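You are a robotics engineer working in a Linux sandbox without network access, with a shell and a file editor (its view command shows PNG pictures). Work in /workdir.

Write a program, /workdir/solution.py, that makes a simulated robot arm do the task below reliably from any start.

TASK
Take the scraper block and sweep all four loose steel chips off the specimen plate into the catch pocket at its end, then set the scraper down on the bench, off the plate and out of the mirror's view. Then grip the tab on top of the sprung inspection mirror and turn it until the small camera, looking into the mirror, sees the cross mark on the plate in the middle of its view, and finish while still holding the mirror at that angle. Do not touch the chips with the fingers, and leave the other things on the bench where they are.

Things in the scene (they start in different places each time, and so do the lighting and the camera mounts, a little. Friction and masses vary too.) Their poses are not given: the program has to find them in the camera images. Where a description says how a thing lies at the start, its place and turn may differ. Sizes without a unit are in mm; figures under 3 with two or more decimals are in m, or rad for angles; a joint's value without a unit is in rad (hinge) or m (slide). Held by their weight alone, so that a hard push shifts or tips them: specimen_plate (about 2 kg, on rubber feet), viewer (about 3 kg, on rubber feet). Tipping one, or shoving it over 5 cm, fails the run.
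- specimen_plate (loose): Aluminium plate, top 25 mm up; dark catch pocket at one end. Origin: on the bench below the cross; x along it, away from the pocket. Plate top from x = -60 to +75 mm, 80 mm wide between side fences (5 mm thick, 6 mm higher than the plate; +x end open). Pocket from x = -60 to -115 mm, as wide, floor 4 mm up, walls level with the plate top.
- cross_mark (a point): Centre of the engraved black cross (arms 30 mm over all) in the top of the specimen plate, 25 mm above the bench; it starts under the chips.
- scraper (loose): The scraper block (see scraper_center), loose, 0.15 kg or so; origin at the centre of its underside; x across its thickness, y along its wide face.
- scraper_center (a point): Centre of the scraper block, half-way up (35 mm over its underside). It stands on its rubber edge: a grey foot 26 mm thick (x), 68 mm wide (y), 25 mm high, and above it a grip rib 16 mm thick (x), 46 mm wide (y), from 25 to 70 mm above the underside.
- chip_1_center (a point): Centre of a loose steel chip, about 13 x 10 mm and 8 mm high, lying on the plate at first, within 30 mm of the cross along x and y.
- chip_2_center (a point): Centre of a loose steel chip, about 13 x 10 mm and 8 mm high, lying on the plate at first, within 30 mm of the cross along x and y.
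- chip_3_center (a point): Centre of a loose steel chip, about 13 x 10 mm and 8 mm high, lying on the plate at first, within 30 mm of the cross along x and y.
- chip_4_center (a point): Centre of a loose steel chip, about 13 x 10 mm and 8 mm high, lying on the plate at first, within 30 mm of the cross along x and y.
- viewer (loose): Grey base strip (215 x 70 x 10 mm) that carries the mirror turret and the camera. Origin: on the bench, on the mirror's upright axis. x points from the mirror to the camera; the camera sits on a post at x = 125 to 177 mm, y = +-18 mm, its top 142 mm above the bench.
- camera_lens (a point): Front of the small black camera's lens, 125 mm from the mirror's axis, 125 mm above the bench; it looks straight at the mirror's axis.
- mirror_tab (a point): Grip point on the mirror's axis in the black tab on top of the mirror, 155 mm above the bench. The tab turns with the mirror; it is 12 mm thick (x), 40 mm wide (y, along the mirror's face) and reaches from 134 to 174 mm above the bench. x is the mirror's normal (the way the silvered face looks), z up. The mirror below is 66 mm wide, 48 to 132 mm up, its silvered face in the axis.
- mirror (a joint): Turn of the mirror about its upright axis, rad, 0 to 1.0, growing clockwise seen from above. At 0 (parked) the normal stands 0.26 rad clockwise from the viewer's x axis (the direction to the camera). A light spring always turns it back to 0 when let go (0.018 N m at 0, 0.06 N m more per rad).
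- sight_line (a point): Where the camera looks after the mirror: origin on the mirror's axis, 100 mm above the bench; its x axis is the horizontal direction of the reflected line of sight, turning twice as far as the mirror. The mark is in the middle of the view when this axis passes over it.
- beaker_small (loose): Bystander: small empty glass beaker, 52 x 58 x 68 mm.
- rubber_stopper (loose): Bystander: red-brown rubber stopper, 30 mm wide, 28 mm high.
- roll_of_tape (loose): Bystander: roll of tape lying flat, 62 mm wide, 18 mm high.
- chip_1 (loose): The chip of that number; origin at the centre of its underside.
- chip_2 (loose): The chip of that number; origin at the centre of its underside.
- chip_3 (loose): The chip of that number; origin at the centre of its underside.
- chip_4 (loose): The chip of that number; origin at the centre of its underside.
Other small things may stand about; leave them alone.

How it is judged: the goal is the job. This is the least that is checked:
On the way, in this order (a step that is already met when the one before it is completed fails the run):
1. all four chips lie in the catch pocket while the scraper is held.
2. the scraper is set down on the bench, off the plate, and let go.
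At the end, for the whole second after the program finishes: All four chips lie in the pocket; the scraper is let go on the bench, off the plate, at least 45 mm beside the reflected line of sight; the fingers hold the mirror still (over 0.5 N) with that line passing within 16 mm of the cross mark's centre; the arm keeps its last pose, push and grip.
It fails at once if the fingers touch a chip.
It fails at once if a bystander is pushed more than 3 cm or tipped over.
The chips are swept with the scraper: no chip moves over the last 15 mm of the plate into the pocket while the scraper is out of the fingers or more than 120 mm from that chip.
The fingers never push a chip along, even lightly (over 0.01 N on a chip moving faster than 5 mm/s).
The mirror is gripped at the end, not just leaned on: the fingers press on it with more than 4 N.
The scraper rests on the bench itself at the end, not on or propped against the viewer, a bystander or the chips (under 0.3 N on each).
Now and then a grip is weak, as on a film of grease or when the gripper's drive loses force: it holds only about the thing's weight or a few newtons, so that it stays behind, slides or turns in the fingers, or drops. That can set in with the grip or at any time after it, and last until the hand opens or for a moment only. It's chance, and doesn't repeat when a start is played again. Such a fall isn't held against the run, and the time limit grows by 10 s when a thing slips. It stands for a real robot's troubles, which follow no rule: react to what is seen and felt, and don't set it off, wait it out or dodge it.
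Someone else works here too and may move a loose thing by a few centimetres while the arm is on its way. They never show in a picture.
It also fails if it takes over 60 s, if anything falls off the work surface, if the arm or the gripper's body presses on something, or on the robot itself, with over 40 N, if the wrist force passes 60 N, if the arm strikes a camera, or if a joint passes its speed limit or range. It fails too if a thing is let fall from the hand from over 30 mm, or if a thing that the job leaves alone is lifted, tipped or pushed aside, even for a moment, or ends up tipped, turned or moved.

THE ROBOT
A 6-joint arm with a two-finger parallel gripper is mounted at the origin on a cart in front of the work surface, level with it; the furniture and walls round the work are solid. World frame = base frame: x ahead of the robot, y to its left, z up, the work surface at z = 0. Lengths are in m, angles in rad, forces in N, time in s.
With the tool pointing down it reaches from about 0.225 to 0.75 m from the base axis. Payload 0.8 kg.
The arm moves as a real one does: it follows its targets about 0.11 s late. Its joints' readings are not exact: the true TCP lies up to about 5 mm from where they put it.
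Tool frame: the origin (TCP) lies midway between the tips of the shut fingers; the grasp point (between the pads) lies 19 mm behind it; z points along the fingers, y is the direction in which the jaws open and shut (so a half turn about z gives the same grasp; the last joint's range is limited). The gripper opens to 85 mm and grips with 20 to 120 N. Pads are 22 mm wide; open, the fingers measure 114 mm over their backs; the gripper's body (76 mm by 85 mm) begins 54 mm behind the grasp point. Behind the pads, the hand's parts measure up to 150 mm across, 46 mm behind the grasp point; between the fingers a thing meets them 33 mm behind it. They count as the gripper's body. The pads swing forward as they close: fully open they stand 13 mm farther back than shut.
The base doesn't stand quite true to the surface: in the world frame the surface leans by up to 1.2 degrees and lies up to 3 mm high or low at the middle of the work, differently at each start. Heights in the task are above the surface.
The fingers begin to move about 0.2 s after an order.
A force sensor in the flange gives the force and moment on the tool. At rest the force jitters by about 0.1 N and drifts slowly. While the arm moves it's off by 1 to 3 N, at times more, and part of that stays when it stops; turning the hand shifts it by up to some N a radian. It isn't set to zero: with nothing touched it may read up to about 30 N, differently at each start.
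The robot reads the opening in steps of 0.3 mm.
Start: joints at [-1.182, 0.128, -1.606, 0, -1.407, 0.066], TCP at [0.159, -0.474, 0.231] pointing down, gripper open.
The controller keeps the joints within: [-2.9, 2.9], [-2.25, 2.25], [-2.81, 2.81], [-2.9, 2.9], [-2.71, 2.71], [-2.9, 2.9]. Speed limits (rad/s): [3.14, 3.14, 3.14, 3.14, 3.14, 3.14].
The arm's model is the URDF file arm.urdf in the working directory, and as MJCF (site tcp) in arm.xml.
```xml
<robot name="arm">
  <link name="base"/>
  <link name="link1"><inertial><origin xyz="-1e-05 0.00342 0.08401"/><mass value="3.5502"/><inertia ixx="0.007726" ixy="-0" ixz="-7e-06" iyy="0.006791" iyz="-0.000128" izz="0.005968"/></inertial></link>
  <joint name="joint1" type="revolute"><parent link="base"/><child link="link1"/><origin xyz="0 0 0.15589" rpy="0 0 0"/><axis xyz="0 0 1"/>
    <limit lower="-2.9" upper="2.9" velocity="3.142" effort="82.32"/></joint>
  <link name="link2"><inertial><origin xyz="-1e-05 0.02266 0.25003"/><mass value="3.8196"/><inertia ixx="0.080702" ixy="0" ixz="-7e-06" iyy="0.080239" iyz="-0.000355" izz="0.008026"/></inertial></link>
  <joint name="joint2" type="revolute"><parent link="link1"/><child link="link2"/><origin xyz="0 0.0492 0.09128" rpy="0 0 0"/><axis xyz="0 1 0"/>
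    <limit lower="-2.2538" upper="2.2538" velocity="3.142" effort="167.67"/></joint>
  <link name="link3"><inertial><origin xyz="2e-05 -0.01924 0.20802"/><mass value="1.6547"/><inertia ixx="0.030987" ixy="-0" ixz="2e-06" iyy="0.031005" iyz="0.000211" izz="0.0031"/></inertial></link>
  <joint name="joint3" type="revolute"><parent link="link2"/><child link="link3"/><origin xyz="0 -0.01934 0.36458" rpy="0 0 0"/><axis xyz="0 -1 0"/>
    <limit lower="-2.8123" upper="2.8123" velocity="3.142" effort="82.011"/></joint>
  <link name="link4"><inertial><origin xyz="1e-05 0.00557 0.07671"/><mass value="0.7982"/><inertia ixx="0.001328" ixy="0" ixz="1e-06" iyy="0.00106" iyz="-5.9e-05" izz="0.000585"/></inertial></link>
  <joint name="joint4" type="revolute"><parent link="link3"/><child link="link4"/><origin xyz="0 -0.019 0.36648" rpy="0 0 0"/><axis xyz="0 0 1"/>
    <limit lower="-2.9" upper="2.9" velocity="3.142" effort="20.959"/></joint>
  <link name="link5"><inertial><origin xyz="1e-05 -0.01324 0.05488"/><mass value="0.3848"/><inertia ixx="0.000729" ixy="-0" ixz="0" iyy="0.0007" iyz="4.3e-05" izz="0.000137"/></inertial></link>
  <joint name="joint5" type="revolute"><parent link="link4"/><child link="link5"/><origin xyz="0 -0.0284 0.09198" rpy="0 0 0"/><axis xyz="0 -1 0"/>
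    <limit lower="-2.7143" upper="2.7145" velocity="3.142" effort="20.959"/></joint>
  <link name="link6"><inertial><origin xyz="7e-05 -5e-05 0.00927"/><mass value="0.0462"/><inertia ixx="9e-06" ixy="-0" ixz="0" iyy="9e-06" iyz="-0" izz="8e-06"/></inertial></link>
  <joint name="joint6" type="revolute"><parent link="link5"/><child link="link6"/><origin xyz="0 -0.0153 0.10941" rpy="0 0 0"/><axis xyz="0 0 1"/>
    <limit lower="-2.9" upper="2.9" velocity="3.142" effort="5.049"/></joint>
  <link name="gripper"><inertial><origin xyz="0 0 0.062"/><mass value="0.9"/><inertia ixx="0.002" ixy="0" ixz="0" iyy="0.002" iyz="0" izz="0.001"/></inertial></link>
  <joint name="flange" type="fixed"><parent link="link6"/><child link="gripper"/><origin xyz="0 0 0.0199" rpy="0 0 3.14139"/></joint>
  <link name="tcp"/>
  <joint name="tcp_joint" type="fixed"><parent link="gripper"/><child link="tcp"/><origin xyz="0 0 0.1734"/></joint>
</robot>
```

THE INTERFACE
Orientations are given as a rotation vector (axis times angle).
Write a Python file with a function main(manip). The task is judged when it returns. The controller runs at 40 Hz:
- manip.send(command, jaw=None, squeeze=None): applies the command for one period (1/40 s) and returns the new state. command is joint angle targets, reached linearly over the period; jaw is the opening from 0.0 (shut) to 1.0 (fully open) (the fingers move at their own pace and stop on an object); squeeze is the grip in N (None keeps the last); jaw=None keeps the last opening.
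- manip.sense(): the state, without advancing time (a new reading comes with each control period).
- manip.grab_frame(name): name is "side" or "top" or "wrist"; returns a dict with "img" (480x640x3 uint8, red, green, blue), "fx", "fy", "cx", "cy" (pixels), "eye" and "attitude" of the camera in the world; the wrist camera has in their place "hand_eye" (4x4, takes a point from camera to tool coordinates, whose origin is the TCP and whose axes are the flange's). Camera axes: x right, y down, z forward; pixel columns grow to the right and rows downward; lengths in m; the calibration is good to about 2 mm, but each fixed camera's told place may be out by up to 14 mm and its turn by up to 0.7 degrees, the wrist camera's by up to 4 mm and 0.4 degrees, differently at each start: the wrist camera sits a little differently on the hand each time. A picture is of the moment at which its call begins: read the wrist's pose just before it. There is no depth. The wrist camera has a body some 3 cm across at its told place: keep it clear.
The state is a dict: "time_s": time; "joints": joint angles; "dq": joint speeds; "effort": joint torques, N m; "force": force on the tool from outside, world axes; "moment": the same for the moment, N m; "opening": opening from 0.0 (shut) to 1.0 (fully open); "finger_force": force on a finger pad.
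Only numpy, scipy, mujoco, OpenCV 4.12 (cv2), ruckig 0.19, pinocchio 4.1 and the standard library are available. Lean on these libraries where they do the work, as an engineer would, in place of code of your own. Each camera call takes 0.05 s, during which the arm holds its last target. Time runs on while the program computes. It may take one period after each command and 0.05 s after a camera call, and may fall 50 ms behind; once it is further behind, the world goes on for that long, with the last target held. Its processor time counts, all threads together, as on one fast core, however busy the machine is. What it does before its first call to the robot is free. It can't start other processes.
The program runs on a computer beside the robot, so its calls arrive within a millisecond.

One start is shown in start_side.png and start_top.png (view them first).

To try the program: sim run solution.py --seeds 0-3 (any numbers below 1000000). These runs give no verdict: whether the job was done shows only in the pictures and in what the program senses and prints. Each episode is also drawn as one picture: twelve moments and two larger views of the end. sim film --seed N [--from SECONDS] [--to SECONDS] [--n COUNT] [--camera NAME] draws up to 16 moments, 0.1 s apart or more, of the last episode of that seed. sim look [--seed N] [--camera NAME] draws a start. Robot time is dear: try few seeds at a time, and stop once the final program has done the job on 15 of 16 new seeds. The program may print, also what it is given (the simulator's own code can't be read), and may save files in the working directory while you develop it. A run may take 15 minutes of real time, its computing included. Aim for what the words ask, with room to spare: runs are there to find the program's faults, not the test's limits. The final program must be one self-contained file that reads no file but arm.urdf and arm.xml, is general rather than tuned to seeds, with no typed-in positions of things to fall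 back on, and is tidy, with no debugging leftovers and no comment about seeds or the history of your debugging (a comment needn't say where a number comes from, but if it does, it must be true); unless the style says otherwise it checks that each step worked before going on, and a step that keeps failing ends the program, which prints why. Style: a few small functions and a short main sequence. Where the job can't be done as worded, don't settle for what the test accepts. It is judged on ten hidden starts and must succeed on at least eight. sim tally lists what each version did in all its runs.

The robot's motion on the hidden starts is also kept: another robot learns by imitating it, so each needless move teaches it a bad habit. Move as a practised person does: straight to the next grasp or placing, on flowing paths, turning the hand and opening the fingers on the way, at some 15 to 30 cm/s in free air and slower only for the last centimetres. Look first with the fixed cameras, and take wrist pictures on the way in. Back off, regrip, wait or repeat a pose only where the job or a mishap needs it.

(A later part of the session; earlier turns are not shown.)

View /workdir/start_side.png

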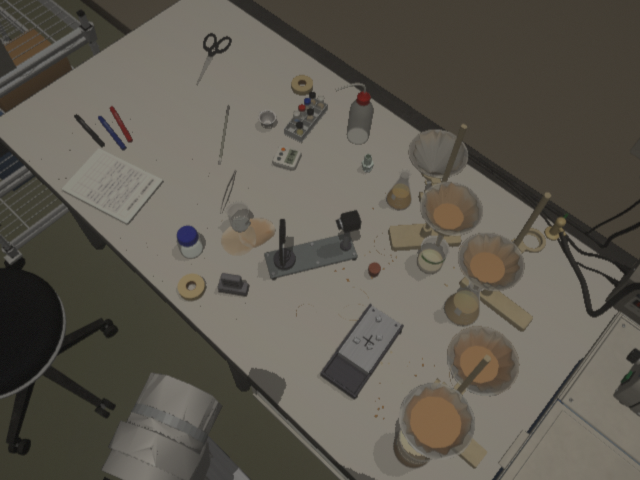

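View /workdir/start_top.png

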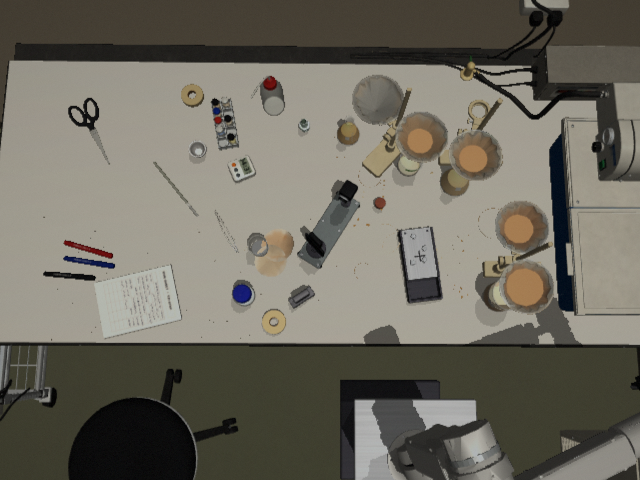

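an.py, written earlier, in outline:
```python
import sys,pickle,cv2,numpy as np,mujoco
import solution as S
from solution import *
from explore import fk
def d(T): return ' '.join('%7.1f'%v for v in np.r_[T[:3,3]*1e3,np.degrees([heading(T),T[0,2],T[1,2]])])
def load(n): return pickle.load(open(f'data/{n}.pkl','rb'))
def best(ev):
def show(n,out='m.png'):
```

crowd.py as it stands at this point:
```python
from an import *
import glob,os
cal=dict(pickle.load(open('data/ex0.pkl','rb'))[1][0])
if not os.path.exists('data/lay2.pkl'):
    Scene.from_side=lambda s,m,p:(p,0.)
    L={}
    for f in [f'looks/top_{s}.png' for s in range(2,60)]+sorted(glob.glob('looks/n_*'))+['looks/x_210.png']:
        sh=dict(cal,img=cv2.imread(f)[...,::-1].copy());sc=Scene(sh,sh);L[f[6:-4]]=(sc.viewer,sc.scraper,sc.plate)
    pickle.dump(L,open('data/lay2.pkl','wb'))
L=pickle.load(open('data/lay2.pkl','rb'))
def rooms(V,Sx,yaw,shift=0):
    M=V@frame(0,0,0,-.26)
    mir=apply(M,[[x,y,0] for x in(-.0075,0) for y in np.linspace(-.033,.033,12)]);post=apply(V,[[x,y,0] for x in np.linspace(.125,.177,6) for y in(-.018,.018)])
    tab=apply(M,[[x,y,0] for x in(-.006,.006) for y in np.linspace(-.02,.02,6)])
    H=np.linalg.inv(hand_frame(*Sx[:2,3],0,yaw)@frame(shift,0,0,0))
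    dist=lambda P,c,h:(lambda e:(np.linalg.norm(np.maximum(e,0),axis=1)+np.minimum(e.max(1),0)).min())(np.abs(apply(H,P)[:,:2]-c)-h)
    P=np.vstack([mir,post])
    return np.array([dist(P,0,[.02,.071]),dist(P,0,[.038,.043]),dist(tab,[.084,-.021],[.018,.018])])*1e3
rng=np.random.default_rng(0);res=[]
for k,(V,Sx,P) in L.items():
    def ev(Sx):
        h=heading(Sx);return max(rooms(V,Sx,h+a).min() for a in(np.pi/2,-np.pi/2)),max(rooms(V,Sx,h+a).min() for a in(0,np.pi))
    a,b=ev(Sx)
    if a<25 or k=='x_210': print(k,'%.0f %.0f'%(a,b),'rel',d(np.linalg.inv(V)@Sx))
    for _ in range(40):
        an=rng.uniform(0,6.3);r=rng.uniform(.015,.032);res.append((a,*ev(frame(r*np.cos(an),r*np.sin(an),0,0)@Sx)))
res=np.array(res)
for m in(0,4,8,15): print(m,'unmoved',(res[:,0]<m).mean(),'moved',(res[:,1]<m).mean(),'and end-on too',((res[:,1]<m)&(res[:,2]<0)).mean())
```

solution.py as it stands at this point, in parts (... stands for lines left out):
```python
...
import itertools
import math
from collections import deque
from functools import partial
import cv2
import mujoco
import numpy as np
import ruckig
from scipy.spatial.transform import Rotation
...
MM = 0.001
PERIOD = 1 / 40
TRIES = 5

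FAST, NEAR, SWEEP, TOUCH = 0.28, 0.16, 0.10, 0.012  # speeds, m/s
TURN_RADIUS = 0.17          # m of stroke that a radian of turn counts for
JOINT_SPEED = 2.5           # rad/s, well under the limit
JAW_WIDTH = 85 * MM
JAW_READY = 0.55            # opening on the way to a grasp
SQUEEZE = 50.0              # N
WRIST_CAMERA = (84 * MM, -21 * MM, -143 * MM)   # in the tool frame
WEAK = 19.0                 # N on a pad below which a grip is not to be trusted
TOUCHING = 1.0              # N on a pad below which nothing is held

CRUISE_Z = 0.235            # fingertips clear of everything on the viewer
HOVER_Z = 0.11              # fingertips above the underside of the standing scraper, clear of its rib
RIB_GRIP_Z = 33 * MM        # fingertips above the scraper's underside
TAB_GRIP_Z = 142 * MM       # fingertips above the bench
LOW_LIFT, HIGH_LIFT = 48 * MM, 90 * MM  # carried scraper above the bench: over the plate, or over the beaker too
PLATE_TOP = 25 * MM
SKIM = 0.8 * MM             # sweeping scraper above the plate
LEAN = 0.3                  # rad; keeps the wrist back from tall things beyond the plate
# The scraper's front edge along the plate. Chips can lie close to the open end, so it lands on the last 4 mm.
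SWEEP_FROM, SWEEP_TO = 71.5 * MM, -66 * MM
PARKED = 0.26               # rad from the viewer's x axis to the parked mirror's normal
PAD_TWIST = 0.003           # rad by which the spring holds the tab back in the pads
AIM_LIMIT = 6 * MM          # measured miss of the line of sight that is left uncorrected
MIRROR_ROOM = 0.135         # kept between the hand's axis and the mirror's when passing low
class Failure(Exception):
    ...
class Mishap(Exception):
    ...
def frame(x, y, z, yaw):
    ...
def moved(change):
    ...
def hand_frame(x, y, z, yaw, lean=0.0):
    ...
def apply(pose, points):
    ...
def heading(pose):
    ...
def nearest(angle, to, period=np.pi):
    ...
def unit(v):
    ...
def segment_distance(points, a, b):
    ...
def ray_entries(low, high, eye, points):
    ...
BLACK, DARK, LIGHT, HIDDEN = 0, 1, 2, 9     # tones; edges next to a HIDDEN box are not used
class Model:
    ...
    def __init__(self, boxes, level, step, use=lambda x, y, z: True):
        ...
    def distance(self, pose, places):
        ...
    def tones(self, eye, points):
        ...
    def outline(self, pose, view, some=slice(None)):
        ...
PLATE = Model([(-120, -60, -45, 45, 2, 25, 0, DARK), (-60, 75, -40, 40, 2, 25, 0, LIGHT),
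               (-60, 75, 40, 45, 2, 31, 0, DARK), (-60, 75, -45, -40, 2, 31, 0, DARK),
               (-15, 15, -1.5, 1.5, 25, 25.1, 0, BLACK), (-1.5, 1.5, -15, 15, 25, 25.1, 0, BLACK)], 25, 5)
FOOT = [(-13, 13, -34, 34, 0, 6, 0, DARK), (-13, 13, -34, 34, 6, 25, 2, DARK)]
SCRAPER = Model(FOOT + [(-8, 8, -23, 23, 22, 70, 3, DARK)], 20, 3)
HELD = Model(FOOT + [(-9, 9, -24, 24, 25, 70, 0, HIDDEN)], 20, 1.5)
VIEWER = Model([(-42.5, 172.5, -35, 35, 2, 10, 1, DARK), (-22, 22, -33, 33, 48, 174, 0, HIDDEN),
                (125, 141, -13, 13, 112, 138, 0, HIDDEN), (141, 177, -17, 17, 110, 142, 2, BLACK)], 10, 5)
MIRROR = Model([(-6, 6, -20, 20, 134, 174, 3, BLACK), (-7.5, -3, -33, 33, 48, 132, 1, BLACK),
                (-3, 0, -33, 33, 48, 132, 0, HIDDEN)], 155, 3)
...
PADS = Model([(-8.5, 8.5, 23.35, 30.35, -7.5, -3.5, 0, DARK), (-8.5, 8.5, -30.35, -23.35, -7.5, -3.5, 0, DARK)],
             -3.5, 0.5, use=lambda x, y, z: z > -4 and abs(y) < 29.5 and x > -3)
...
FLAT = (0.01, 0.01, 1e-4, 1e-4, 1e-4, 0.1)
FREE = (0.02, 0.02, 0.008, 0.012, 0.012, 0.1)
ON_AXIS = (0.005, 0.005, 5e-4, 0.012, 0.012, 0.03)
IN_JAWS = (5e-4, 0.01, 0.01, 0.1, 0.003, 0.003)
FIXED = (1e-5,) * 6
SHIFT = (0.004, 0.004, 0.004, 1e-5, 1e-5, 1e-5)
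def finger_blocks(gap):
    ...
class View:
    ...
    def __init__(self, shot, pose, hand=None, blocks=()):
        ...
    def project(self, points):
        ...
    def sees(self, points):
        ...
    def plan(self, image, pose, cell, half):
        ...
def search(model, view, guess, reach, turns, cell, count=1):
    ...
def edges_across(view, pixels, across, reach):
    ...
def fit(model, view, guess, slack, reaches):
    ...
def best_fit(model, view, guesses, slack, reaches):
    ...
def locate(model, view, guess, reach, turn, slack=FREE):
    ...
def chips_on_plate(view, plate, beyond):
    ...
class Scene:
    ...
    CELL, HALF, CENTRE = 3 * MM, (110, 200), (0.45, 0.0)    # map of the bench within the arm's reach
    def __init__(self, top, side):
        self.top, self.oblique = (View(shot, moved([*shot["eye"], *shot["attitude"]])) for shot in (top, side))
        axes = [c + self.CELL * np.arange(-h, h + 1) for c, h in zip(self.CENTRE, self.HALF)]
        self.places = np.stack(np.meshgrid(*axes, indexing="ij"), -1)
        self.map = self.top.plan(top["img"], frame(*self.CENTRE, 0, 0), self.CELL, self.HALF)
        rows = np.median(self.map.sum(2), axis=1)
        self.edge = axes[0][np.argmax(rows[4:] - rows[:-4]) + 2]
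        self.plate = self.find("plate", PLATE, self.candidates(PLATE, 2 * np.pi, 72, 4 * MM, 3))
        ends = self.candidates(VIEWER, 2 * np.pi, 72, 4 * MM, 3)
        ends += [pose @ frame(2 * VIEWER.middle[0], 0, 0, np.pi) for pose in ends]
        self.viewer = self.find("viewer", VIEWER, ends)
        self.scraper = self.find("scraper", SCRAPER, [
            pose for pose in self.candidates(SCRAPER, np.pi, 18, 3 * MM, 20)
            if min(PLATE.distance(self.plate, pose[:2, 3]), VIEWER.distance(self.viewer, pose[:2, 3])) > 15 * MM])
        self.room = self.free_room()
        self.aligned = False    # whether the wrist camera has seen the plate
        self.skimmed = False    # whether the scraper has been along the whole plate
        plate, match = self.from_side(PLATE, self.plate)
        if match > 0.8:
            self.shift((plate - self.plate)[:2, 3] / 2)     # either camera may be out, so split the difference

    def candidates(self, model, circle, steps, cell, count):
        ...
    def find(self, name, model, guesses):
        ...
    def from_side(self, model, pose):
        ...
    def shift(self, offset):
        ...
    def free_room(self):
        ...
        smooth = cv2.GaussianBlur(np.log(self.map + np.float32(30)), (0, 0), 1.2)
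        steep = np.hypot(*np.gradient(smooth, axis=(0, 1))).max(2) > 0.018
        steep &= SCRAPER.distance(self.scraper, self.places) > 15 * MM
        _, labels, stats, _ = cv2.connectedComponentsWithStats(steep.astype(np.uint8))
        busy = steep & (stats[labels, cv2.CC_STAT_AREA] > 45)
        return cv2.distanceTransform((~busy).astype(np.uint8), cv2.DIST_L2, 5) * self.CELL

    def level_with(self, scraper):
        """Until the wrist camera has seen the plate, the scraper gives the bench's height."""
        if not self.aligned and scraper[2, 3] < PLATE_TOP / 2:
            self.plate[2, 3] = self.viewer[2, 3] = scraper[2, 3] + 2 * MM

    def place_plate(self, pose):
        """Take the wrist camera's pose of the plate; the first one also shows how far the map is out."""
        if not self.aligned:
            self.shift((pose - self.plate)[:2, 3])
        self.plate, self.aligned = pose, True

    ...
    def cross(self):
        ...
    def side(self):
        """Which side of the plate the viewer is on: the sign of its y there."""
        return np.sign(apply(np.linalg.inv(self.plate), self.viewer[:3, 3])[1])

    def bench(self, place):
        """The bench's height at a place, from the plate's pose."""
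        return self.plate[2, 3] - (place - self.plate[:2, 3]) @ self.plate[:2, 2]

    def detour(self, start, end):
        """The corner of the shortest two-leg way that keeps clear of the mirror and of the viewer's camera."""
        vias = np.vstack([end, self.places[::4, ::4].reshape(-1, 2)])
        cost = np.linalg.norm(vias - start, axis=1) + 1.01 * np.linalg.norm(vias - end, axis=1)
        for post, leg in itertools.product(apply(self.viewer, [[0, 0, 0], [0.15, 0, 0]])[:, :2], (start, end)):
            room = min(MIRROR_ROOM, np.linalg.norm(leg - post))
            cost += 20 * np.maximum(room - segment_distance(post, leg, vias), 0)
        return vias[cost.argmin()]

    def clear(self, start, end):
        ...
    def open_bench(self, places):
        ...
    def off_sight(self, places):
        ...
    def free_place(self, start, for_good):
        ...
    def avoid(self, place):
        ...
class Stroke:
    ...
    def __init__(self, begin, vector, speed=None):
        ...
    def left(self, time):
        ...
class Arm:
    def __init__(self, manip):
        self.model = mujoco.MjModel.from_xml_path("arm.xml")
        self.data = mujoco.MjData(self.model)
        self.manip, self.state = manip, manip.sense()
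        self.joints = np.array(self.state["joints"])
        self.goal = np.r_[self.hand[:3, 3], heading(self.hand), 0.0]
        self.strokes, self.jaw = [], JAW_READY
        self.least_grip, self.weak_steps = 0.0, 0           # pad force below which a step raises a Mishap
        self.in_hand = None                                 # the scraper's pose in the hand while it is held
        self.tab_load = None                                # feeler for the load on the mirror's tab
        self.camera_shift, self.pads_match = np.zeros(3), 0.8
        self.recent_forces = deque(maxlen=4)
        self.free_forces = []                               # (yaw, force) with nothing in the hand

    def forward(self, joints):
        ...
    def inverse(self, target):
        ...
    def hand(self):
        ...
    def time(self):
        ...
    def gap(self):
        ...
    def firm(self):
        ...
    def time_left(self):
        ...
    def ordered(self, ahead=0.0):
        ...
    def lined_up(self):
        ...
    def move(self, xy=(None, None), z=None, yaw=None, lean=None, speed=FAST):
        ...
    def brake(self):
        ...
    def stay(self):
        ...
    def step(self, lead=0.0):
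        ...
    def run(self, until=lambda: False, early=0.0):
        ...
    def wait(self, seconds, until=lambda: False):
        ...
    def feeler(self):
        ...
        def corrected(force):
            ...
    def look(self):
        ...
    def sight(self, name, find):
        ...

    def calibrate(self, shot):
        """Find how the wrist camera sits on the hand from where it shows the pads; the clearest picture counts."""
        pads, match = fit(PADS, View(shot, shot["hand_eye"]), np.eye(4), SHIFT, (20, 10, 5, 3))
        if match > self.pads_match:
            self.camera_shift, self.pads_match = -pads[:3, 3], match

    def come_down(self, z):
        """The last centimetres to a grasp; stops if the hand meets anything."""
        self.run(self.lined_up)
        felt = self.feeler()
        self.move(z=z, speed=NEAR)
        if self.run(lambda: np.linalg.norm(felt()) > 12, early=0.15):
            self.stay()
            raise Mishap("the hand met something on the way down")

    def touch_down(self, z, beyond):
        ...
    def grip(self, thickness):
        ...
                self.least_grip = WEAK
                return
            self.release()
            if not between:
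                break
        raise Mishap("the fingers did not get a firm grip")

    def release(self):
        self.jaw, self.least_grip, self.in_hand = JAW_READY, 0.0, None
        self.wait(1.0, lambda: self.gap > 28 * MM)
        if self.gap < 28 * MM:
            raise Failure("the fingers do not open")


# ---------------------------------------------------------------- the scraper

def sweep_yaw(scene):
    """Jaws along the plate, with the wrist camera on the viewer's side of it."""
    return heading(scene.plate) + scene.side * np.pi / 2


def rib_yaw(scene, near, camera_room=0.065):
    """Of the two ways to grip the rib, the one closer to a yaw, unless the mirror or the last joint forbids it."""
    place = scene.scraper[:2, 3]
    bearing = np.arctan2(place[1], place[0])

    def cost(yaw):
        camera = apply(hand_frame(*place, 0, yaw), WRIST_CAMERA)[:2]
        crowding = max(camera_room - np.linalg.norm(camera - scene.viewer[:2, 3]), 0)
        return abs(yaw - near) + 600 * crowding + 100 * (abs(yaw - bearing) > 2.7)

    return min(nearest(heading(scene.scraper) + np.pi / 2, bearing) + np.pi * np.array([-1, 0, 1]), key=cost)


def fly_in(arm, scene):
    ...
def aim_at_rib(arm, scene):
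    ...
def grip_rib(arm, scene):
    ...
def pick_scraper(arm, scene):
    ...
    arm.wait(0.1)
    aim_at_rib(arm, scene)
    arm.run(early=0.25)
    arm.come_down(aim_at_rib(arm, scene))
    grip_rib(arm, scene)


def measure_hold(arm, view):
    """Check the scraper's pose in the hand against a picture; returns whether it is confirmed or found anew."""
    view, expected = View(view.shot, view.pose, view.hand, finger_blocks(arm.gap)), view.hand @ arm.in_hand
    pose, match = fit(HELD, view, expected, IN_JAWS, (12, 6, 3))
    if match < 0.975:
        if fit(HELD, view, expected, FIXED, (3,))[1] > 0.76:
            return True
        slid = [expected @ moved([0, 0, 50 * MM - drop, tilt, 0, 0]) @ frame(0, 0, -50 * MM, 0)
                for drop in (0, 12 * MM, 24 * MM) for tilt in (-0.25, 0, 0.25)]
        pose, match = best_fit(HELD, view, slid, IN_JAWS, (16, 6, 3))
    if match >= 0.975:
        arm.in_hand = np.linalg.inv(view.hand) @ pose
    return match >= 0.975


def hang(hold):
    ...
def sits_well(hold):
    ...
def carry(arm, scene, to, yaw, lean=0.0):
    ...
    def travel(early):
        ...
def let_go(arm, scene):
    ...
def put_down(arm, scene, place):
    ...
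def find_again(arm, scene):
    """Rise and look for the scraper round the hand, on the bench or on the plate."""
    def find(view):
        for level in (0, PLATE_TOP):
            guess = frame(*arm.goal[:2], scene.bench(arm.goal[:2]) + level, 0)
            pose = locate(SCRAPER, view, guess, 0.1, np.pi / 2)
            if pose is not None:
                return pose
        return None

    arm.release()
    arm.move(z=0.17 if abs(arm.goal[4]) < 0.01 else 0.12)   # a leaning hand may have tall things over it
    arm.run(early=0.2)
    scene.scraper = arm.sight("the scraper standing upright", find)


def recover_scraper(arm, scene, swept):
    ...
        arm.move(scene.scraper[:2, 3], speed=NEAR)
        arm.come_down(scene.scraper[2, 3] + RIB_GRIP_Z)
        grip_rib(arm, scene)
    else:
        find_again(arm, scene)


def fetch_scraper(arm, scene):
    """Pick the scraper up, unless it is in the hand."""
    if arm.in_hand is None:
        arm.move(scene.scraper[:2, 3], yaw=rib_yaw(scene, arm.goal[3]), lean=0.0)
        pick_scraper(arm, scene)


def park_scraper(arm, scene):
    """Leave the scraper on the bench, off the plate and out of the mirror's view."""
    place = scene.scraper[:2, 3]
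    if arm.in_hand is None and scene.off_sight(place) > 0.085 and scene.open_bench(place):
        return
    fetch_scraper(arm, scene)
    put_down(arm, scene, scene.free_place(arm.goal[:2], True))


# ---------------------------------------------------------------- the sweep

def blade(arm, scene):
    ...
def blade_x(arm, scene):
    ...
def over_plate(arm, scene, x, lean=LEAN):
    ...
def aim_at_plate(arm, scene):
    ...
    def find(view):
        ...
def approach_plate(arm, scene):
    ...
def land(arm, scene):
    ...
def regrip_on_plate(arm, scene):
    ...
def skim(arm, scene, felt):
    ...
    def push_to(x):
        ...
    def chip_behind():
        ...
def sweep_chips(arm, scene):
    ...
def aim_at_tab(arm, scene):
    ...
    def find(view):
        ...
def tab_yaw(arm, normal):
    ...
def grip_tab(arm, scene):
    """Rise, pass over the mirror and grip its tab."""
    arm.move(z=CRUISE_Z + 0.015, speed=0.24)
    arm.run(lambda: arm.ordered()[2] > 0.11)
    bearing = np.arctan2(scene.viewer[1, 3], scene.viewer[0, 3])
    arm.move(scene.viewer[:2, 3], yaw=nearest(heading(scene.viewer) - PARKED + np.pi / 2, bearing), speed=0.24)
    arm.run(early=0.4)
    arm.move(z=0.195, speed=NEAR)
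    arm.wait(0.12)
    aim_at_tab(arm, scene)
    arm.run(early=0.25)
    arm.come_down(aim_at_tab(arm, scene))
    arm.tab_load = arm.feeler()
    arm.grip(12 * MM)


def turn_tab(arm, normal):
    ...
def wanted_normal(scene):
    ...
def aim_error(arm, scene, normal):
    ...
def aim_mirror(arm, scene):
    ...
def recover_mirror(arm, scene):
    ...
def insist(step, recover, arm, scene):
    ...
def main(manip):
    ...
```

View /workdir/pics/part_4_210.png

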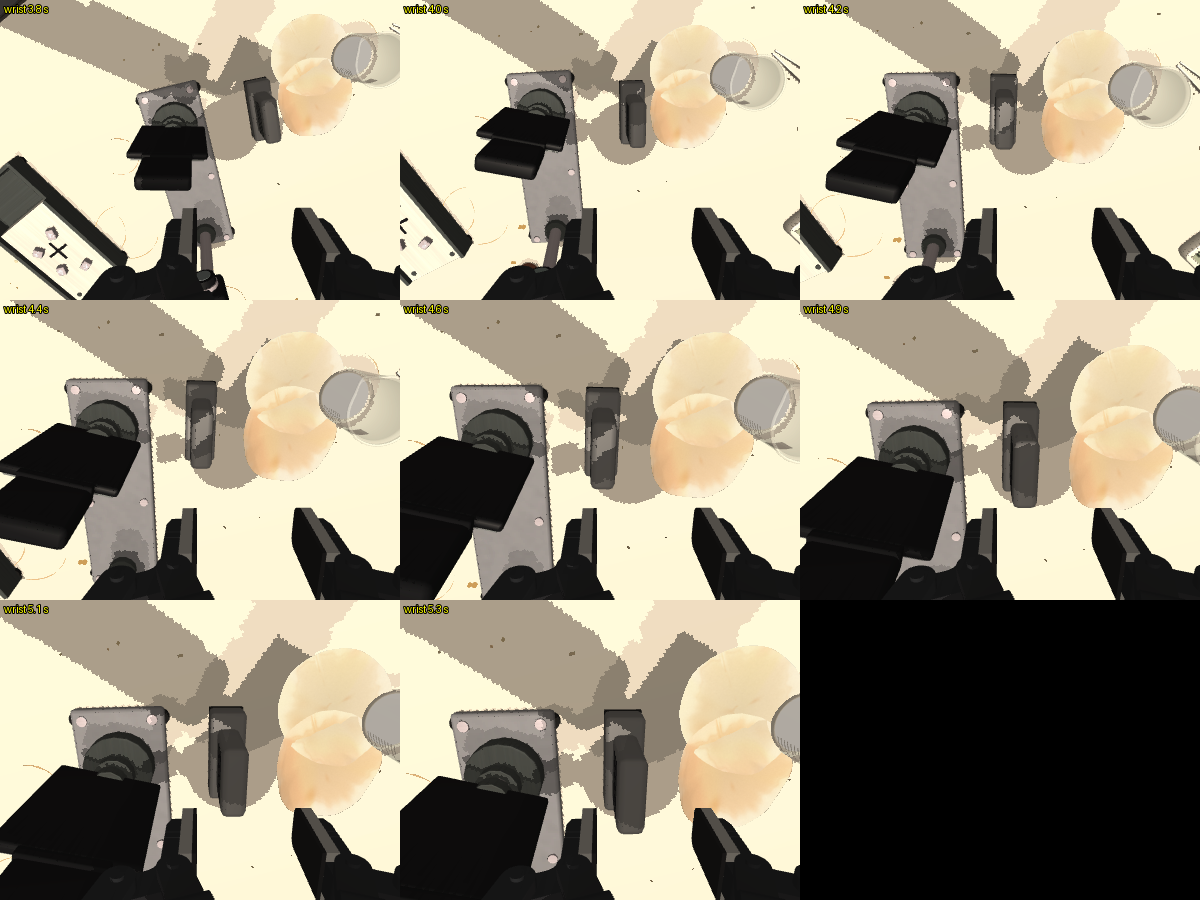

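```bash
cd /workdir && cp solution.py v10.py && cat > vtest.py <<'E'
from an import *
import re,time
for n in re.findall(r'REC (\w+)',open('runs.txt').read()):
    try: log,fr,ev=load(n);b=best(ev)
    except Exception: continue
    vs=[e for e in b if e[0]=='VIEWER' and e[3] is not None];sc=[e for e in b if e[0]=='SCRAPER' and e[3] is not None]
    if not vs or not sc: continue
    V=vs[-1][6];g=[e for e in b if e[0]=='VIEWER'][0][6];e=sc[0];dist=np.linalg.norm((V-e[6])[:2,3])
    if dist>.2: continue
    v=View(fr[e[1]],e[2],e[3],e[4]/MM);t=time.process_time();T=locate(VIEWER,v,g,.04,0);t=time.process_time()-t
    print(n,'%.0f'%(dist*1e3),T is not None and (d(np.linalg.inv(V)@T),v.sees(apply(T,[[-.0425,0,.01]]))[0]),'%.0fms'%(t*1e3))
E
python3 vtest.py
```

```text
r214883481 186 ('   -7.1    -1.0     3.5    -0.4    -0.3     0.0', np.False_) 14ms
r214963941 155 ('    1.8    -1.4    -0.1    -0.0    -0.3    -0.0', np.True_) 11ms
r214956448 181 ('    1.5    -4.4     7.8     0.7     0.5     0.0', np.False_) 12ms
r214960469 169 False 6ms
r214969685 195 False 11ms
r214986223 134 False 5ms
r215391462 136 ('    1.1     0.1     5.8    -0.2    -0.4    -0.2', np.True_) 11ms
r215395086 169 False 5ms
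r215393307 134 False 5ms
r215397923 100 False 12ms
r215422446 198 False 5ms
r215710934 124 ('    3.6     6.2    -3.2    -0.1     0.3     0.1', np.True_) 12ms
r215724496 155 False 13ms
r215766490 100 False 12ms
r215752057 118 False 10ms
r216050468 137 ('    2.5     1.3     1.2    -0.2     0.2     0.0', np.False_) 11ms
r216049680 198 ('    1.5    -2.6     5.8    -0.6    -0.4    -0.1', np.False_) 11ms
r216047640 155 ('   -0.1    -0.1     1.8    -1.2     0.6    -0.0', np.True_) 11ms
r216073281 142 ('  -27.4     1.9     2.0    -0.2     0.4     0.1', np.False_) 11ms
r216075511 109 ('    0.5    -1.0     1.0     0.0     0.2    -0.1', np.True_) 13ms
r216973747 113 ('    5.2     0.3     1.8    -0.7     0.0     0.0', np.True_) 10ms
r216972305 96 ('    2.6     1.1     2.3     0.2    -0.2     0.2', np.True_) 13ms
r216974444 164 ('    0.6    -0.9     0.3     0.3     0.0    -0.1', np.False_) 12ms
r217075389 98 ('    0.6     3.5    -0.7    -0.1    -0.2     1.0', np.True_) 13ms
r217109006 152 False 6ms
r217246661 131 ('    1.2     0.7     5.1     0.0     0.1    -0.0', np.True_) 12ms
r217406358 166 ('    1.5     0.8     7.8    -0.6     0.0    -0.1', np.True_) 14ms
```

```bash
cd /workdir && cat > vtest.py <<'E'
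from an import *
import re,time
ims=[]
for n in re.findall(r'REC (\w+)',open('runs.txt').read()):
    try: log,fr,ev=load(n);b=best(ev)
    except Exception: continue
    vs=[e for e in b if e[0]=='VIEWER' and e[3] is not None];sc=[e for e in b if e[0]=='SCRAPER' and e[3] is not None]
    if not vs or not sc: continue
    V=vs[-1][6];g=[e for e in b if e[0]=='VIEWER'][0][6];dist=np.linalg.norm((V-sc[0][6])[:2,3])
    if dist>.14: continue
    for e in sc[:2]:
        v=View(fr[e[1]],e[2],e[3],e[4]/MM);g=frame(*g[:2,3],e[6][2,3]+.002,heading(g));o=''
        for M,G,sl,W in((VIEWER,g,FREE,V),(MIRROR,g@frame(0,0,0,-.26),ON_AXIS,V@frame(0,0,0,-.26))):
            try: T,q=best_fit(M,v,search(M,v,G,.04,[0],.002,2),sl,(9,5,3))
            except Exception as x: o+=repr(x);continue
            o+=' | %s q%.2f n%d'%((np.linalg.inv(W)@T)[:2,3]*1e3,q,len(M.outline(T,v)[0]))
        print(n,'%.0f'%(dist*1e3),apply(np.linalg.inv(e[3]),V[:3,3])[:2]*1e3,o)
        if e is sc[0]: ims.append(cv2.resize(fr[e[1]]['img'],(480,360)))
while len(ims)%4: ims.append(ims[0]*0)
cv2.imwrite('m.png',np.vstack([np.hstack(ims[i:i+4]) for i in range(0,len(ims),4)])[...,::-1])
E
python3 vtest.py
```

View /workdir/m.png

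```text
r214986223 134 [154.71  32.87]  | [-0.61 -1.21] q0.00 n14 | [  2.17 -59.44] q0.01 n57
r214986223 134 [114.04  68.89]  | [1.73 0.21] q0.87 n15 | [ 9.81 -0.15] q0.87 n27
r215391462 136 [132.53 -69.33]  | [0.37 0.49] q0.84 n19 | [0.66 0.94] q1.00 n28
r215391462 136 [113.09 -74.25]  | [0.95 0.61] q0.78 n27 | [1.59 0.11] q0.88 n32
r215393307 134 [153.67  36.51]  | [ 4.04 -2.77] q0.00 n14 | [  1.32 -59.25] q0.01 n57
r215393307 134 [113.79  69.61]  | [1.27 0.23] q0.87 n15 | [1.92 0.53] q1.00 n31
r215397923 100 [23.79 96.46]  | [-0.95  2.32] q0.50 n53 | [0.63 0.08] q0.85 n79
r215397923 100 [  9.49 101.03]  | [-0.37 -2.13] q0.89 n43 | [-11.76  20.22] q0.44 n48
r215710934 124 [ -2.19 163.04]  | [3.72 6.5 ] q0.93 n64 | [ 13.02 -58.58] q0.07 n75
r215710934 124 [-38.44 117.16]  | [4.02 5.32] q0.92 n38 | [  9.56 -58.32] q0.16 n35
r215766490 100 [23.19 96.46]  | [-0.77  5.69] q0.56 n53 | [0.52 0.14] q0.83 n79
r215766490 100 [  9.08 100.92]  | [ 0.1  -2.41] q0.85 n43 | [-9.14 16.38] q0.54 n45
r215752057 118 [ 111.27 -121.93]  | [5.57 2.57] q0.53 n21 | [ 15.08 -13.52] q0.40 n47
r215752057 118 [ 68.75 -96.15]  | [-36.6   -0.41] q0.45 n42 | [40.73  1.94] q0.00 n14
r216050468 137 [150.52  50.66]  | [3.18 1.52] q0.93 n36 | [ -2.22 -48.76] q0.02 n43
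r216050468 137 [125.93  54.07]  | [33.12  1.82] q1.00 n30 | [  0.1  -48.76] q0.02 n48
r216075511 109 [ 39.26 110.74]  | [ 0.48 -0.98] q0.91 n46 | [ 1.98 -0.83] q0.95 n93
r216075511 109 [  0.2  109.37]  | [ 1.93 -1.19] q0.86 n37 | [ 3.45 -0.73] q0.87 n40
r216973747 113 [-103.68   41.91]  | [5.45 0.26] q0.81 n31 | [-4.56 -0.75] q0.43 n46
r216973747 113 [-113.13   -8.46]  | [4.53 0.1 ] q0.71 n21 | [ -3.46 -57.23] q0.00 n0
r216972305 96 [ 41.69 125.85]  | [22.49  1.72] q0.83 n70 | [1.89 4.85] q0.99 n46
r216972305 96 [23.21 92.2 ]  | [2.62 1.94] q0.85 n87 | [  1.86 -53.85] q0.19 n74
r217075389 98 [-129.97   47.29]  | [0.63 3.53] q0.92 n71 | [-1.91  4.4 ] q0.88 n41
r217075389 98 [-80.54  54.81]  | [0.74 3.86] q0.87 n57 | [-10.33 -57.06] q0.02 n25
r217246661 131 [-131.13   54.74]  | [3.75 1.6 ] q0.93 n56 | [-1.43  2.31] q0.43 n23
r217246661 131 [-130.58   10.26]  | [4.17 2.35] q0.91 n34 | [-18.67 -48.95] q0.31 n23
```

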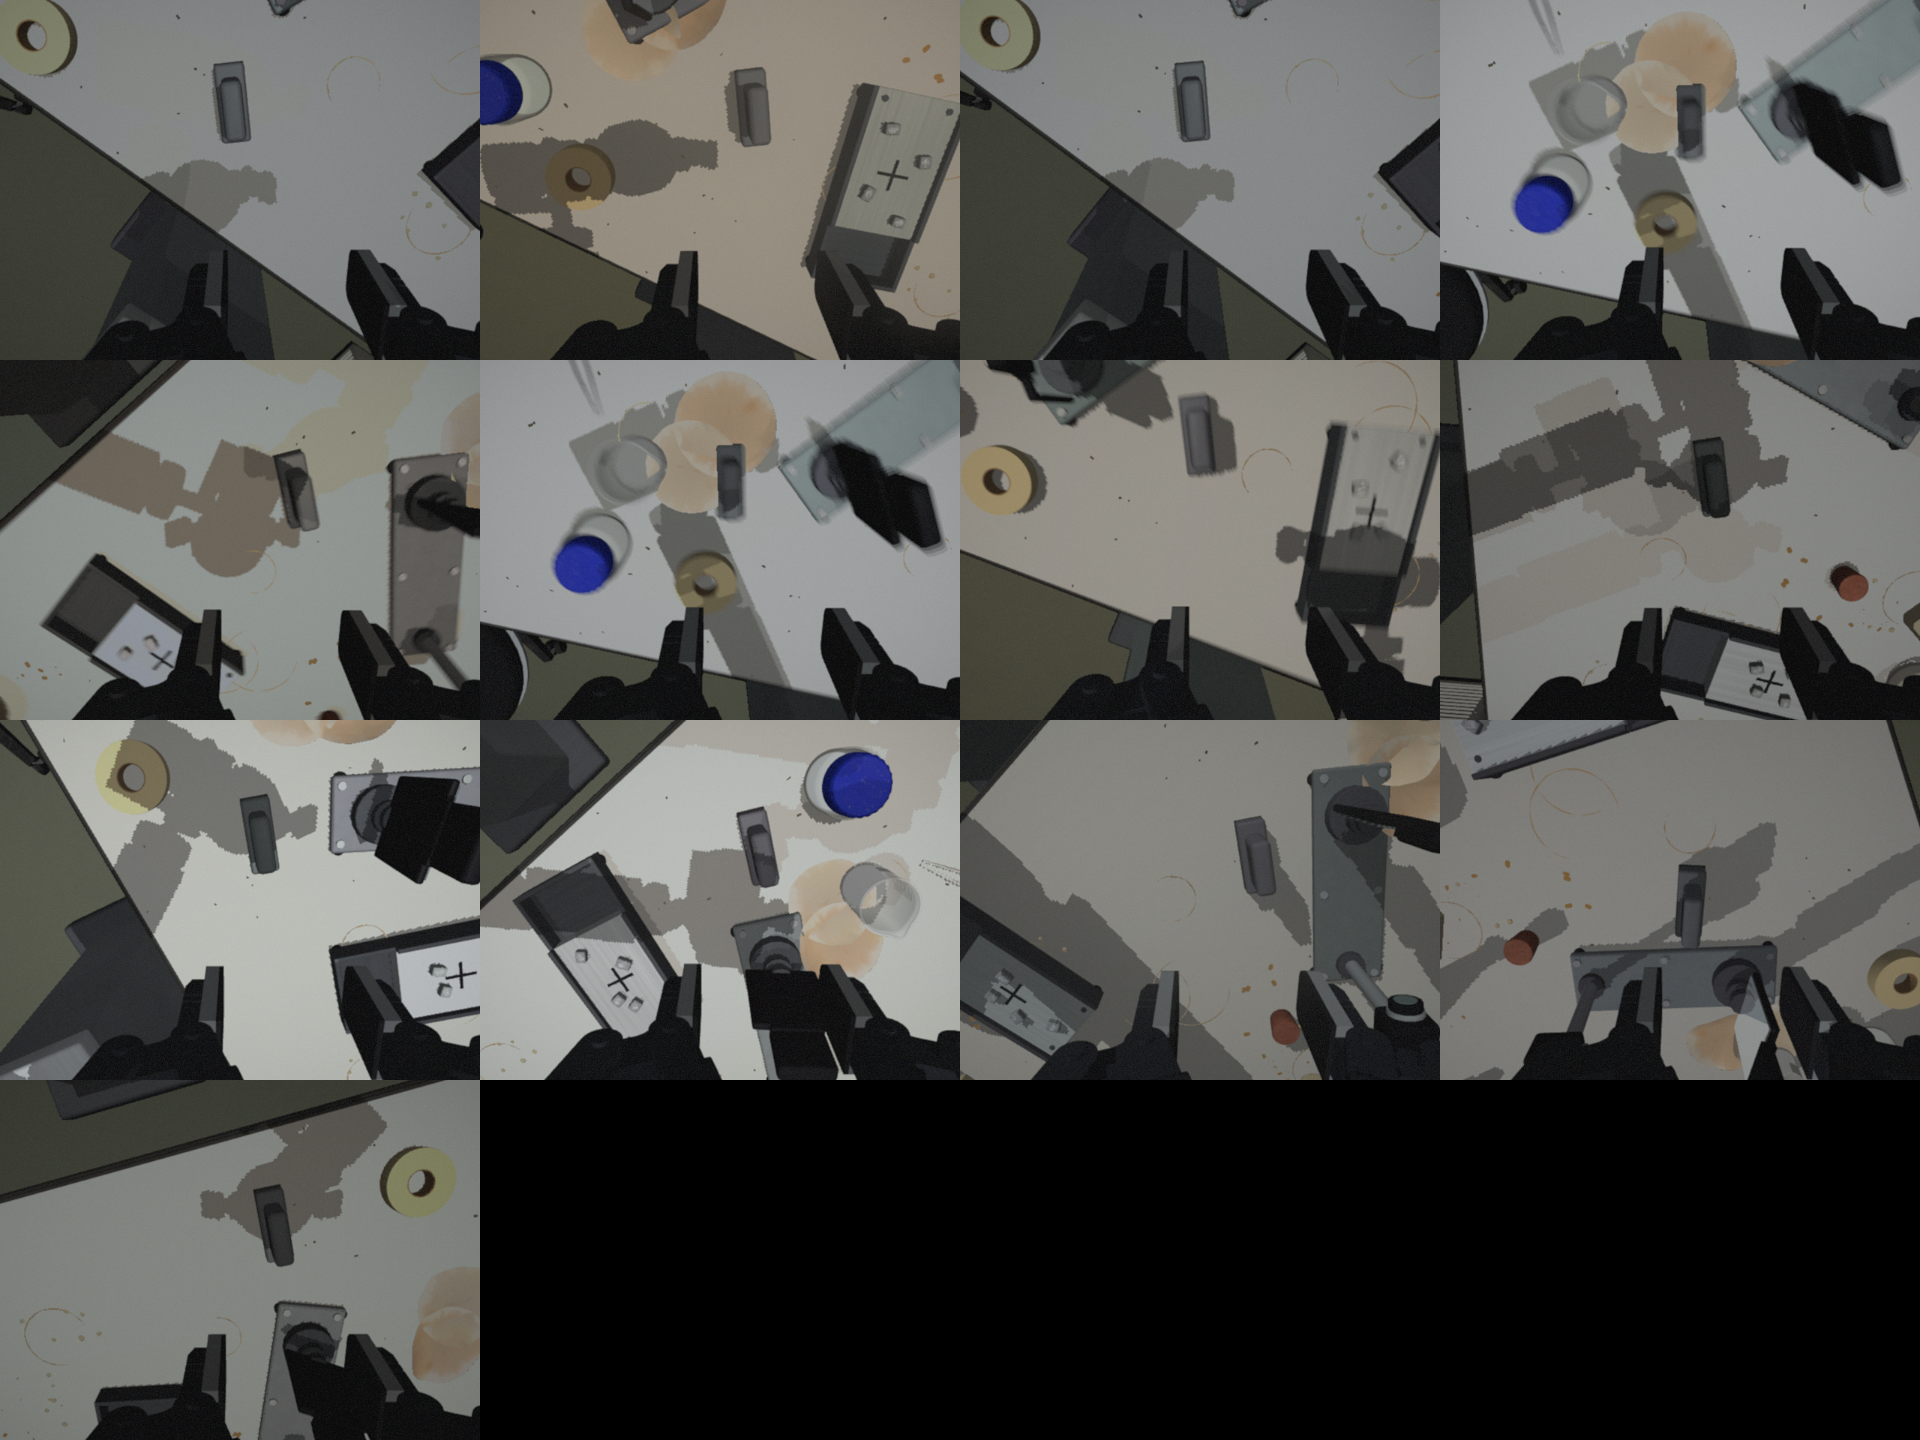

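```bash
cd /workdir && cat > vtest.py <<'E'
from an import *
import re,time
rng=np.random.default_rng(1);E=[]
for n in re.findall(r'REC (\w+)',open('runs.txt').read()):
    try: log,fr,ev=load(n);b=best(ev)
    except Exception: continue
    vs=[e for e in b if e[0]=='VIEWER' and e[3] is not None];sc=[e for e in b if e[0]=='SCRAPER' and e[3] is not None]
    if not vs or not sc: continue
    V=vs[-1][6];g=[e for e in b if e[0]=='VIEWER'][0][6];dist=np.linalg.norm((V-sc[0][6])[:2,3])
    if dist>.135: continue
    for e in sc[:2]:
        v=View(fr[e[1]],e[2],e[3],e[4]/MM);o=[]
        for _ in range(8):
            G=frame(*(V[:2,3]+rng.normal(0,.007,2)),e[6][2,3]+.002,heading(g))
            T=locate(VIEWER,v,G,.016,0,FLAT);o.append(None if T is None else round(np.linalg.norm((T-V)[:2,3])*1e3))
        print(n,'%.0f'%(dist*1e3),o)
E
python3 vtest.py
```

```text
r214986223 134 [None, None, None, None, None, None, None, None]
r214986223 134 [2, 2, 2, 2, 2, 2, 2, 2]
r215393307 134 [None, None, None, None, None, None, None, None]
r215393307 134 [1, 1, 1, 1, 1, 1, 1, 1]
r215397923 100 [None, None, None, None, None, None, None, None]
r215397923 100 [2, 2, 2, 3, 2, 2, 2, 2]
r215710934 124 [5, 5, 5, 5, 5, 5, 5, 5]
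r215710934 124 [5, 5, 5, 5, 5, None, 5, 5]
r215766490 100 [None, None, None, None, None, None, None, None]
r215766490 100 [2, 2, 2, 2, 2, 2, 2, 2]
r215752057 118 [None, None, None, None, None, None, None, None]
r215752057 118 [None, None, None, 28, 18, None, None, None]
r216075511 109 [1, 1, 1, 1, 1, 1, 1, 1]
r216075511 109 [3, 3, 3, 3, 3, 3, 3, 3]
r216973747 113 [5, 5, 5, 5, 5, 5, 5, 5]
r216973747 113 [5, 5, 5, 5, 5, 5, 5, 5]
r216972305 96 [3, 3, 3, 3, 3, 3, 3, 3]
r216972305 96 [None, 3, 3, 3, 3, 3, 3, 3]
r217075389 98 [3, 3, 3, 3, 3, 3, 3, 3]
r217075389 98 [None, None, None, None, None, None, None, None]
r217246661 131 [4, 4, 4, 4, 4, 4, 4, 4]
r217246661 131 [5, 5, 5, 5, 5, 5, 5, 5]
```

```bash
cd /workdir && python3 - <<'E'
s=open('solution.py').read()
def rep(a,b,n=1):
    global s
    assert s.count(a)==n,(a,s.count(a))
    s=s.replace(a,b)
def between(a,b,new):
    global s
    i=s.index(a);j=s.index(b,i);s=s[:i]+new+s[j:]
rep("JAW_READY = 0.55            # opening on the way to a grasp\n","JAW_READY, JAW_WIDE = 0.55, 0.85    # opening on the way to a grasp, and for the rib taken by its ends\n")
rep("WRIST_CAMERA = (84 * MM, -21 * MM, -143 * MM)   # in the tool frame\n",
"# The knuckles, the gripper's body and the wrist camera seen along the tool's axis: x, y and half sizes.\nHAND_OUTLINE = np.array([(0, 0, 20, 71), (0, 0, 38, 43), (84, -21, 18, 18)]) * MM\n")
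rep("RIB_GRIP_Z =","TURN_Z = 0.17               # fingertips above the bench, high enough to turn the hand beside the mirror\nRIB_GRIP_Z =")
rep("        self.skimmed = False    # whether the scraper has been along the whole plate\n",
"        self.skimmed = False    # whether the scraper has been along the whole plate\n        self.blocked = None     # a yaw at which the hand met something on its way down to the scraper\n")
between("    def level_with","    def place_plate",'''    def place_scraper(self, view):
        """Find the scraper in a wrist picture. Until the plate has been seen, it also gives the bench's height,
        and a viewer that shows beside it tells how far the map is out."""
        pose = locate(SCRAPER, view, self.scraper, 0.07, 0.6)
        if pose is None:
            return None
        if not self.aligned:
            self.plate[2, 3] = self.viewer[2, 3] = pose[2, 3] + 2 * MM
            close = VIEWER.distance(self.viewer, pose[:2, 3]) < 0.085
            if close and (viewer := locate(VIEWER, view, self.viewer, 16 * MM, 0, FLAT)) is not None:
                self.shift((viewer - self.viewer)[:2, 3])
        self.scraper = pose
        return pose

''')
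rep("        if not self.aligned:\n            self.plate[2, 3]","        if not self.aligned and pose[2, 3] < PLATE_TOP / 2:\n            self.plate[2, 3]")
rep("    def detour(",'''    def hand_room(self, yaw):
        """The gap between the hand, lowered on the scraper at a yaw, and the mirror or the viewer's camera."""
        tall = np.vstack([apply(frame(0, 0, 0, -PARKED), MIRROR.points), VIEWER.points[VIEWER.points[:, 2] > 0.1]])
        local = apply(np.linalg.inv(hand_frame(*self.scraper[:3, 3], yaw)) @ self.viewer, tall)[:, None, :2]
        return (np.abs(local - HAND_OUTLINE[:, :2]) - HAND_OUTLINE[:, 2:]).max(2).min()

    def detour(''')
rep("        self.strokes, self.jaw = [], JAW_READY\n","        self.strokes = []\n        self.jaw = self.ready = JAW_READY                   # the opening ordered, and the one that a release gives\n")
rep("    def come_down(self, z):","    def come_down(self, z, speed=NEAR):")
rep("        self.move(z=z, speed=NEAR)\n        if self.run(lambda: np.linalg.norm(felt()) > 12","        self.move(z=z, speed=speed)\n        if self.run(lambda: np.linalg.norm(felt()) > 12")
between("    def release(self):","# ------",'''    def release(self):
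        self.jaw, self.least_grip, self.in_hand = self.ready, 0.0, None
        loose = self.ready * JAW_WIDTH - 18 * MM
        self.wait(1.0, lambda: self.gap > loose)
        if self.gap < loose:
            raise Failure("the fingers do not open")


''')
between("def rib_yaw","def measure_hold",'''def end_on(scene, yaw):
    """Whether the hand at this yaw takes the rib by its ends instead of its faces."""
    return abs(np.cos(yaw - heading(scene.scraper))) > 0.7


def rib_yaw(scene, near):
    """The way to grip the rib that is closest to a yaw and has room; by its ends only if its faces have none."""
    bearing = np.arctan2(scene.scraper[1, 3], scene.scraper[0, 3])

    def cost(yaw):
        crowding = max(10 * MM - scene.hand_room(yaw), 0)
        blocked = scene.blocked is not None and abs(np.cos(yaw - scene.blocked)) > 0.7
        out_of_range = abs(yaw - bearing) > 2.7
        return abs(yaw - near) + 2 * end_on(scene, yaw) + 600 * crowding + 20 * blocked + 100 * out_of_range

    return min(nearest(heading(scene.scraper), bearing) + np.pi / 2 * np.arange(-2, 3), key=cost)


def fly_in(arm, scene):
    """Keep off the bench, in front of the tall glassware, until abreast of the plate; then make for the scraper."""
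    yaw = rib_yaw(scene, sweep_yaw(scene) - 0.4)
    arm.move([scene.edge, scene.plate[1, 3]], CRUISE_Z, (arm.goal[3] + yaw) / 2)
    arm.run(early=0.45)
    arm.move(scene.scraper[:2, 3], yaw=yaw)


def aim_at_rib(arm, scene):
    """Find the scraper and steer over its rib; returns whether that takes a wide turn of the hand."""
    arm.sight("the scraper", scene.place_scraper)
    yaw = rib_yaw(scene, arm.goal[3])
    wide_turn = abs(yaw - arm.goal[3]) > 0.8
    if wide_turn:
        arm.move(z=scene.scraper[2, 3] + TURN_Z)
        arm.run(lambda: arm.ordered()[2] > arm.goal[2] - 15 * MM)
    arm.move(apply(scene.scraper, [0, 0, RIB_GRIP_Z])[:2], yaw=yaw)
    arm.jaw = arm.ready = JAW_WIDE if end_on(scene, yaw) else JAW_READY
    return wide_turn


def grip_rib(arm, scene):
    """Close on the rib; the pads centre the scraper and square it up."""
    by_ends = end_on(scene, arm.goal[3])
    arm.grip(46 * MM if by_ends else 16 * MM)
    pose = np.linalg.inv(arm.hand) @ scene.scraper
    up, across = unit(pose[:3, 2] * [1, 0, 1]), np.array([0, 1, 0])
    thickness = np.cross(across, up) if by_ends else across
    pose[:3, :3], pose[1, 3] = np.c_[thickness, np.cross(up, thickness), up], 0
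    arm.in_hand = pose


def pick_scraper(arm, scene):
    """Come down on the scraper, looking twice on the way in case it is moved, and grip its rib."""
    arm.move(scene.scraper[:2, 3], yaw=rib_yaw(scene, arm.goal[3]), lean=0.0)
    arm.run(early=0.4)
    arm.move(z=scene.scraper[2, 3] + HOVER_Z, speed=0.2)
    arm.wait(0.1)
    aim_at_rib(arm, scene)
    for _ in range(2):
        arm.run(early=0.25)
        if not aim_at_rib(arm, scene):
            break
    scene.blocked = arm.goal[3]
    arm.come_down(scene.scraper[2, 3] + RIB_GRIP_Z, NEAR if scene.hand_room(arm.goal[3]) > 15 * MM else NEAR / 2)
    scene.blocked = None
    grip_rib(arm, scene)


''')
between("def fetch_scraper","def park_scraper",'''def fetch_scraper(arm, scene):
    """Get hold of the rib's faces. A scraper that had to be taken by its ends is first stood in the open."""
    if arm.in_hand is None:
        pick_scraper(arm, scene)
    if arm.ready == JAW_WIDE:
        put_down(arm, scene, scene.free_place((arm.goal[:2] + scene.plate[:2, 3]) / 2, False))
        find_again(arm, scene)
        pick_scraper(arm, scene)
        if arm.ready == JAW_WIDE:
            raise Mishap("there is no room to grip the scraper's faces")


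''')
rep("arm.move(z=0.17 if abs","arm.move(z=TURN_Z if abs")
rep("    arm.move(z=CRUISE_Z + 0.015, speed=0.24)\n    arm.run(lambda: arm.ordered()[2] > 0.11)\n","    arm.move(z=CRUISE_Z + 0.015, speed=0.24)\n    arm.run(lambda: arm.ordered()[2] > 0.11)\n    arm.jaw = arm.ready = JAW_READY\n")
open('solution.py','w').write(s)
E
awk 'length>120{print FILENAME": "FNR}' solution.py; python3 -m pyflakes solution.py
cat > yaws.py <<'E'
from an import *
L=pickle.load(open('data/lay2.pkl','rb'));import v10
n=0
for k,(V,Sx,P) in L.items():
    sc=Scene.__new__(Scene);sc.viewer,sc.scraper,sc.plate,sc.blocked=V,Sx,P,None
    y=rib_yaw(sc,sweep_yaw(sc)-.4);y2=rib_yaw(sc,y);y0=v10.rib_yaw(sc,sweep_yaw(sc)-.4,.085)
    if abs(y-y0)>.1 or y2!=y or end_on(sc,y): print(k,np.degrees([y0,y,y2,sweep_yaw(sc)]),end_on(sc,y),'%.0f %.0f'%(1e3*sc.hand_room(y0),1e3*sc.hand_room(y)))
E
python3 yaws.py
```

```text
top_32 [173.23  -6.77  -6.77  92.42] False 91 27
top_37 [  0.56 -89.44 -89.44 107.36] True -1 32
top_55 [137.07  47.07  47.07 106.08] True 2 19
n_108 [ 29.49 119.49 119.49  82.51] True -10 21
n_110 [181.36   1.36   1.36  88.33] False 73 26
n_140 [-121.47   58.53   58.53   77.91] False 31 18
n_145 [176.28  -3.72  -3.72  76.34] False 70 11
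n_148 [165.26 -14.74 -14.74  96.11] False 71 11
n_151 [ 147.53 -122.47 -122.47   97.23] True 2 26
n_152 [ 95.08 185.08 185.08  89.99] True 0 33
x_210 [157.99  67.99  67.99  95.21] True -6 27
```

```bash
cd /workdir && python3 - <<'E'
s=open('solution.py').read()
def between(a,b,new):
    global s
    i=s.index(a);j=s.index(b,i);s=s[:i]+new+s[j:]
between("# The knuckles, the gripper","WEAK =","""# Boxes (tool frame) that the knuckles, the gripper's body and, generously, the wrist camera pass through going down.
HAND_BOXES = np.array([(-20, 20, -71, 71, -400, -36), (-38, 38, -43, 43, -400, -73),
                       (56, 112, -49, 7, -400, -125)]) * MM
""")
between("        local = apply(np.linalg.inv(hand_frame(*self.scraper","    def detour","""        hand = hand_frame(*apply(self.scraper, [0, 0, RIB_GRIP_Z]), yaw)
        local = apply(np.linalg.inv(hand) @ self.viewer, tall)[:, None]
        outside = np.maximum(HAND_BOXES[:, 0::2] - local, local - HAND_BOXES[:, 1::2])
        return (np.linalg.norm(np.maximum(outside, 0), axis=2) + np.minimum(outside.max(2), 0)).min()

""")
open('solution.py','w').write(s)
E
python3 yaws.py
```

```text
top_32 [173.23  -6.77  -6.77  92.42] False 91 25
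top_37 [  0.56 -89.44 -89.44 107.36] True -1 32
top_55 [137.07  47.07  47.07 106.08] True 2 11
n_108 [ 29.49 119.49 119.49  82.51] True -8 21
n_110 [181.36   1.36   1.36  88.33] False 73 23
n_140 [-121.47   58.53   58.53   77.91] False 41 9
n_148 [165.26 -14.74 -14.74  96.11] False 71 12
n_151 [ 147.53 -122.47 -122.47   97.23] True 2 26
n_152 [ 95.08 185.08 185.08  89.99] True 0 33
x_210 [157.99  67.99  67.99  95.21] True -6 27
```

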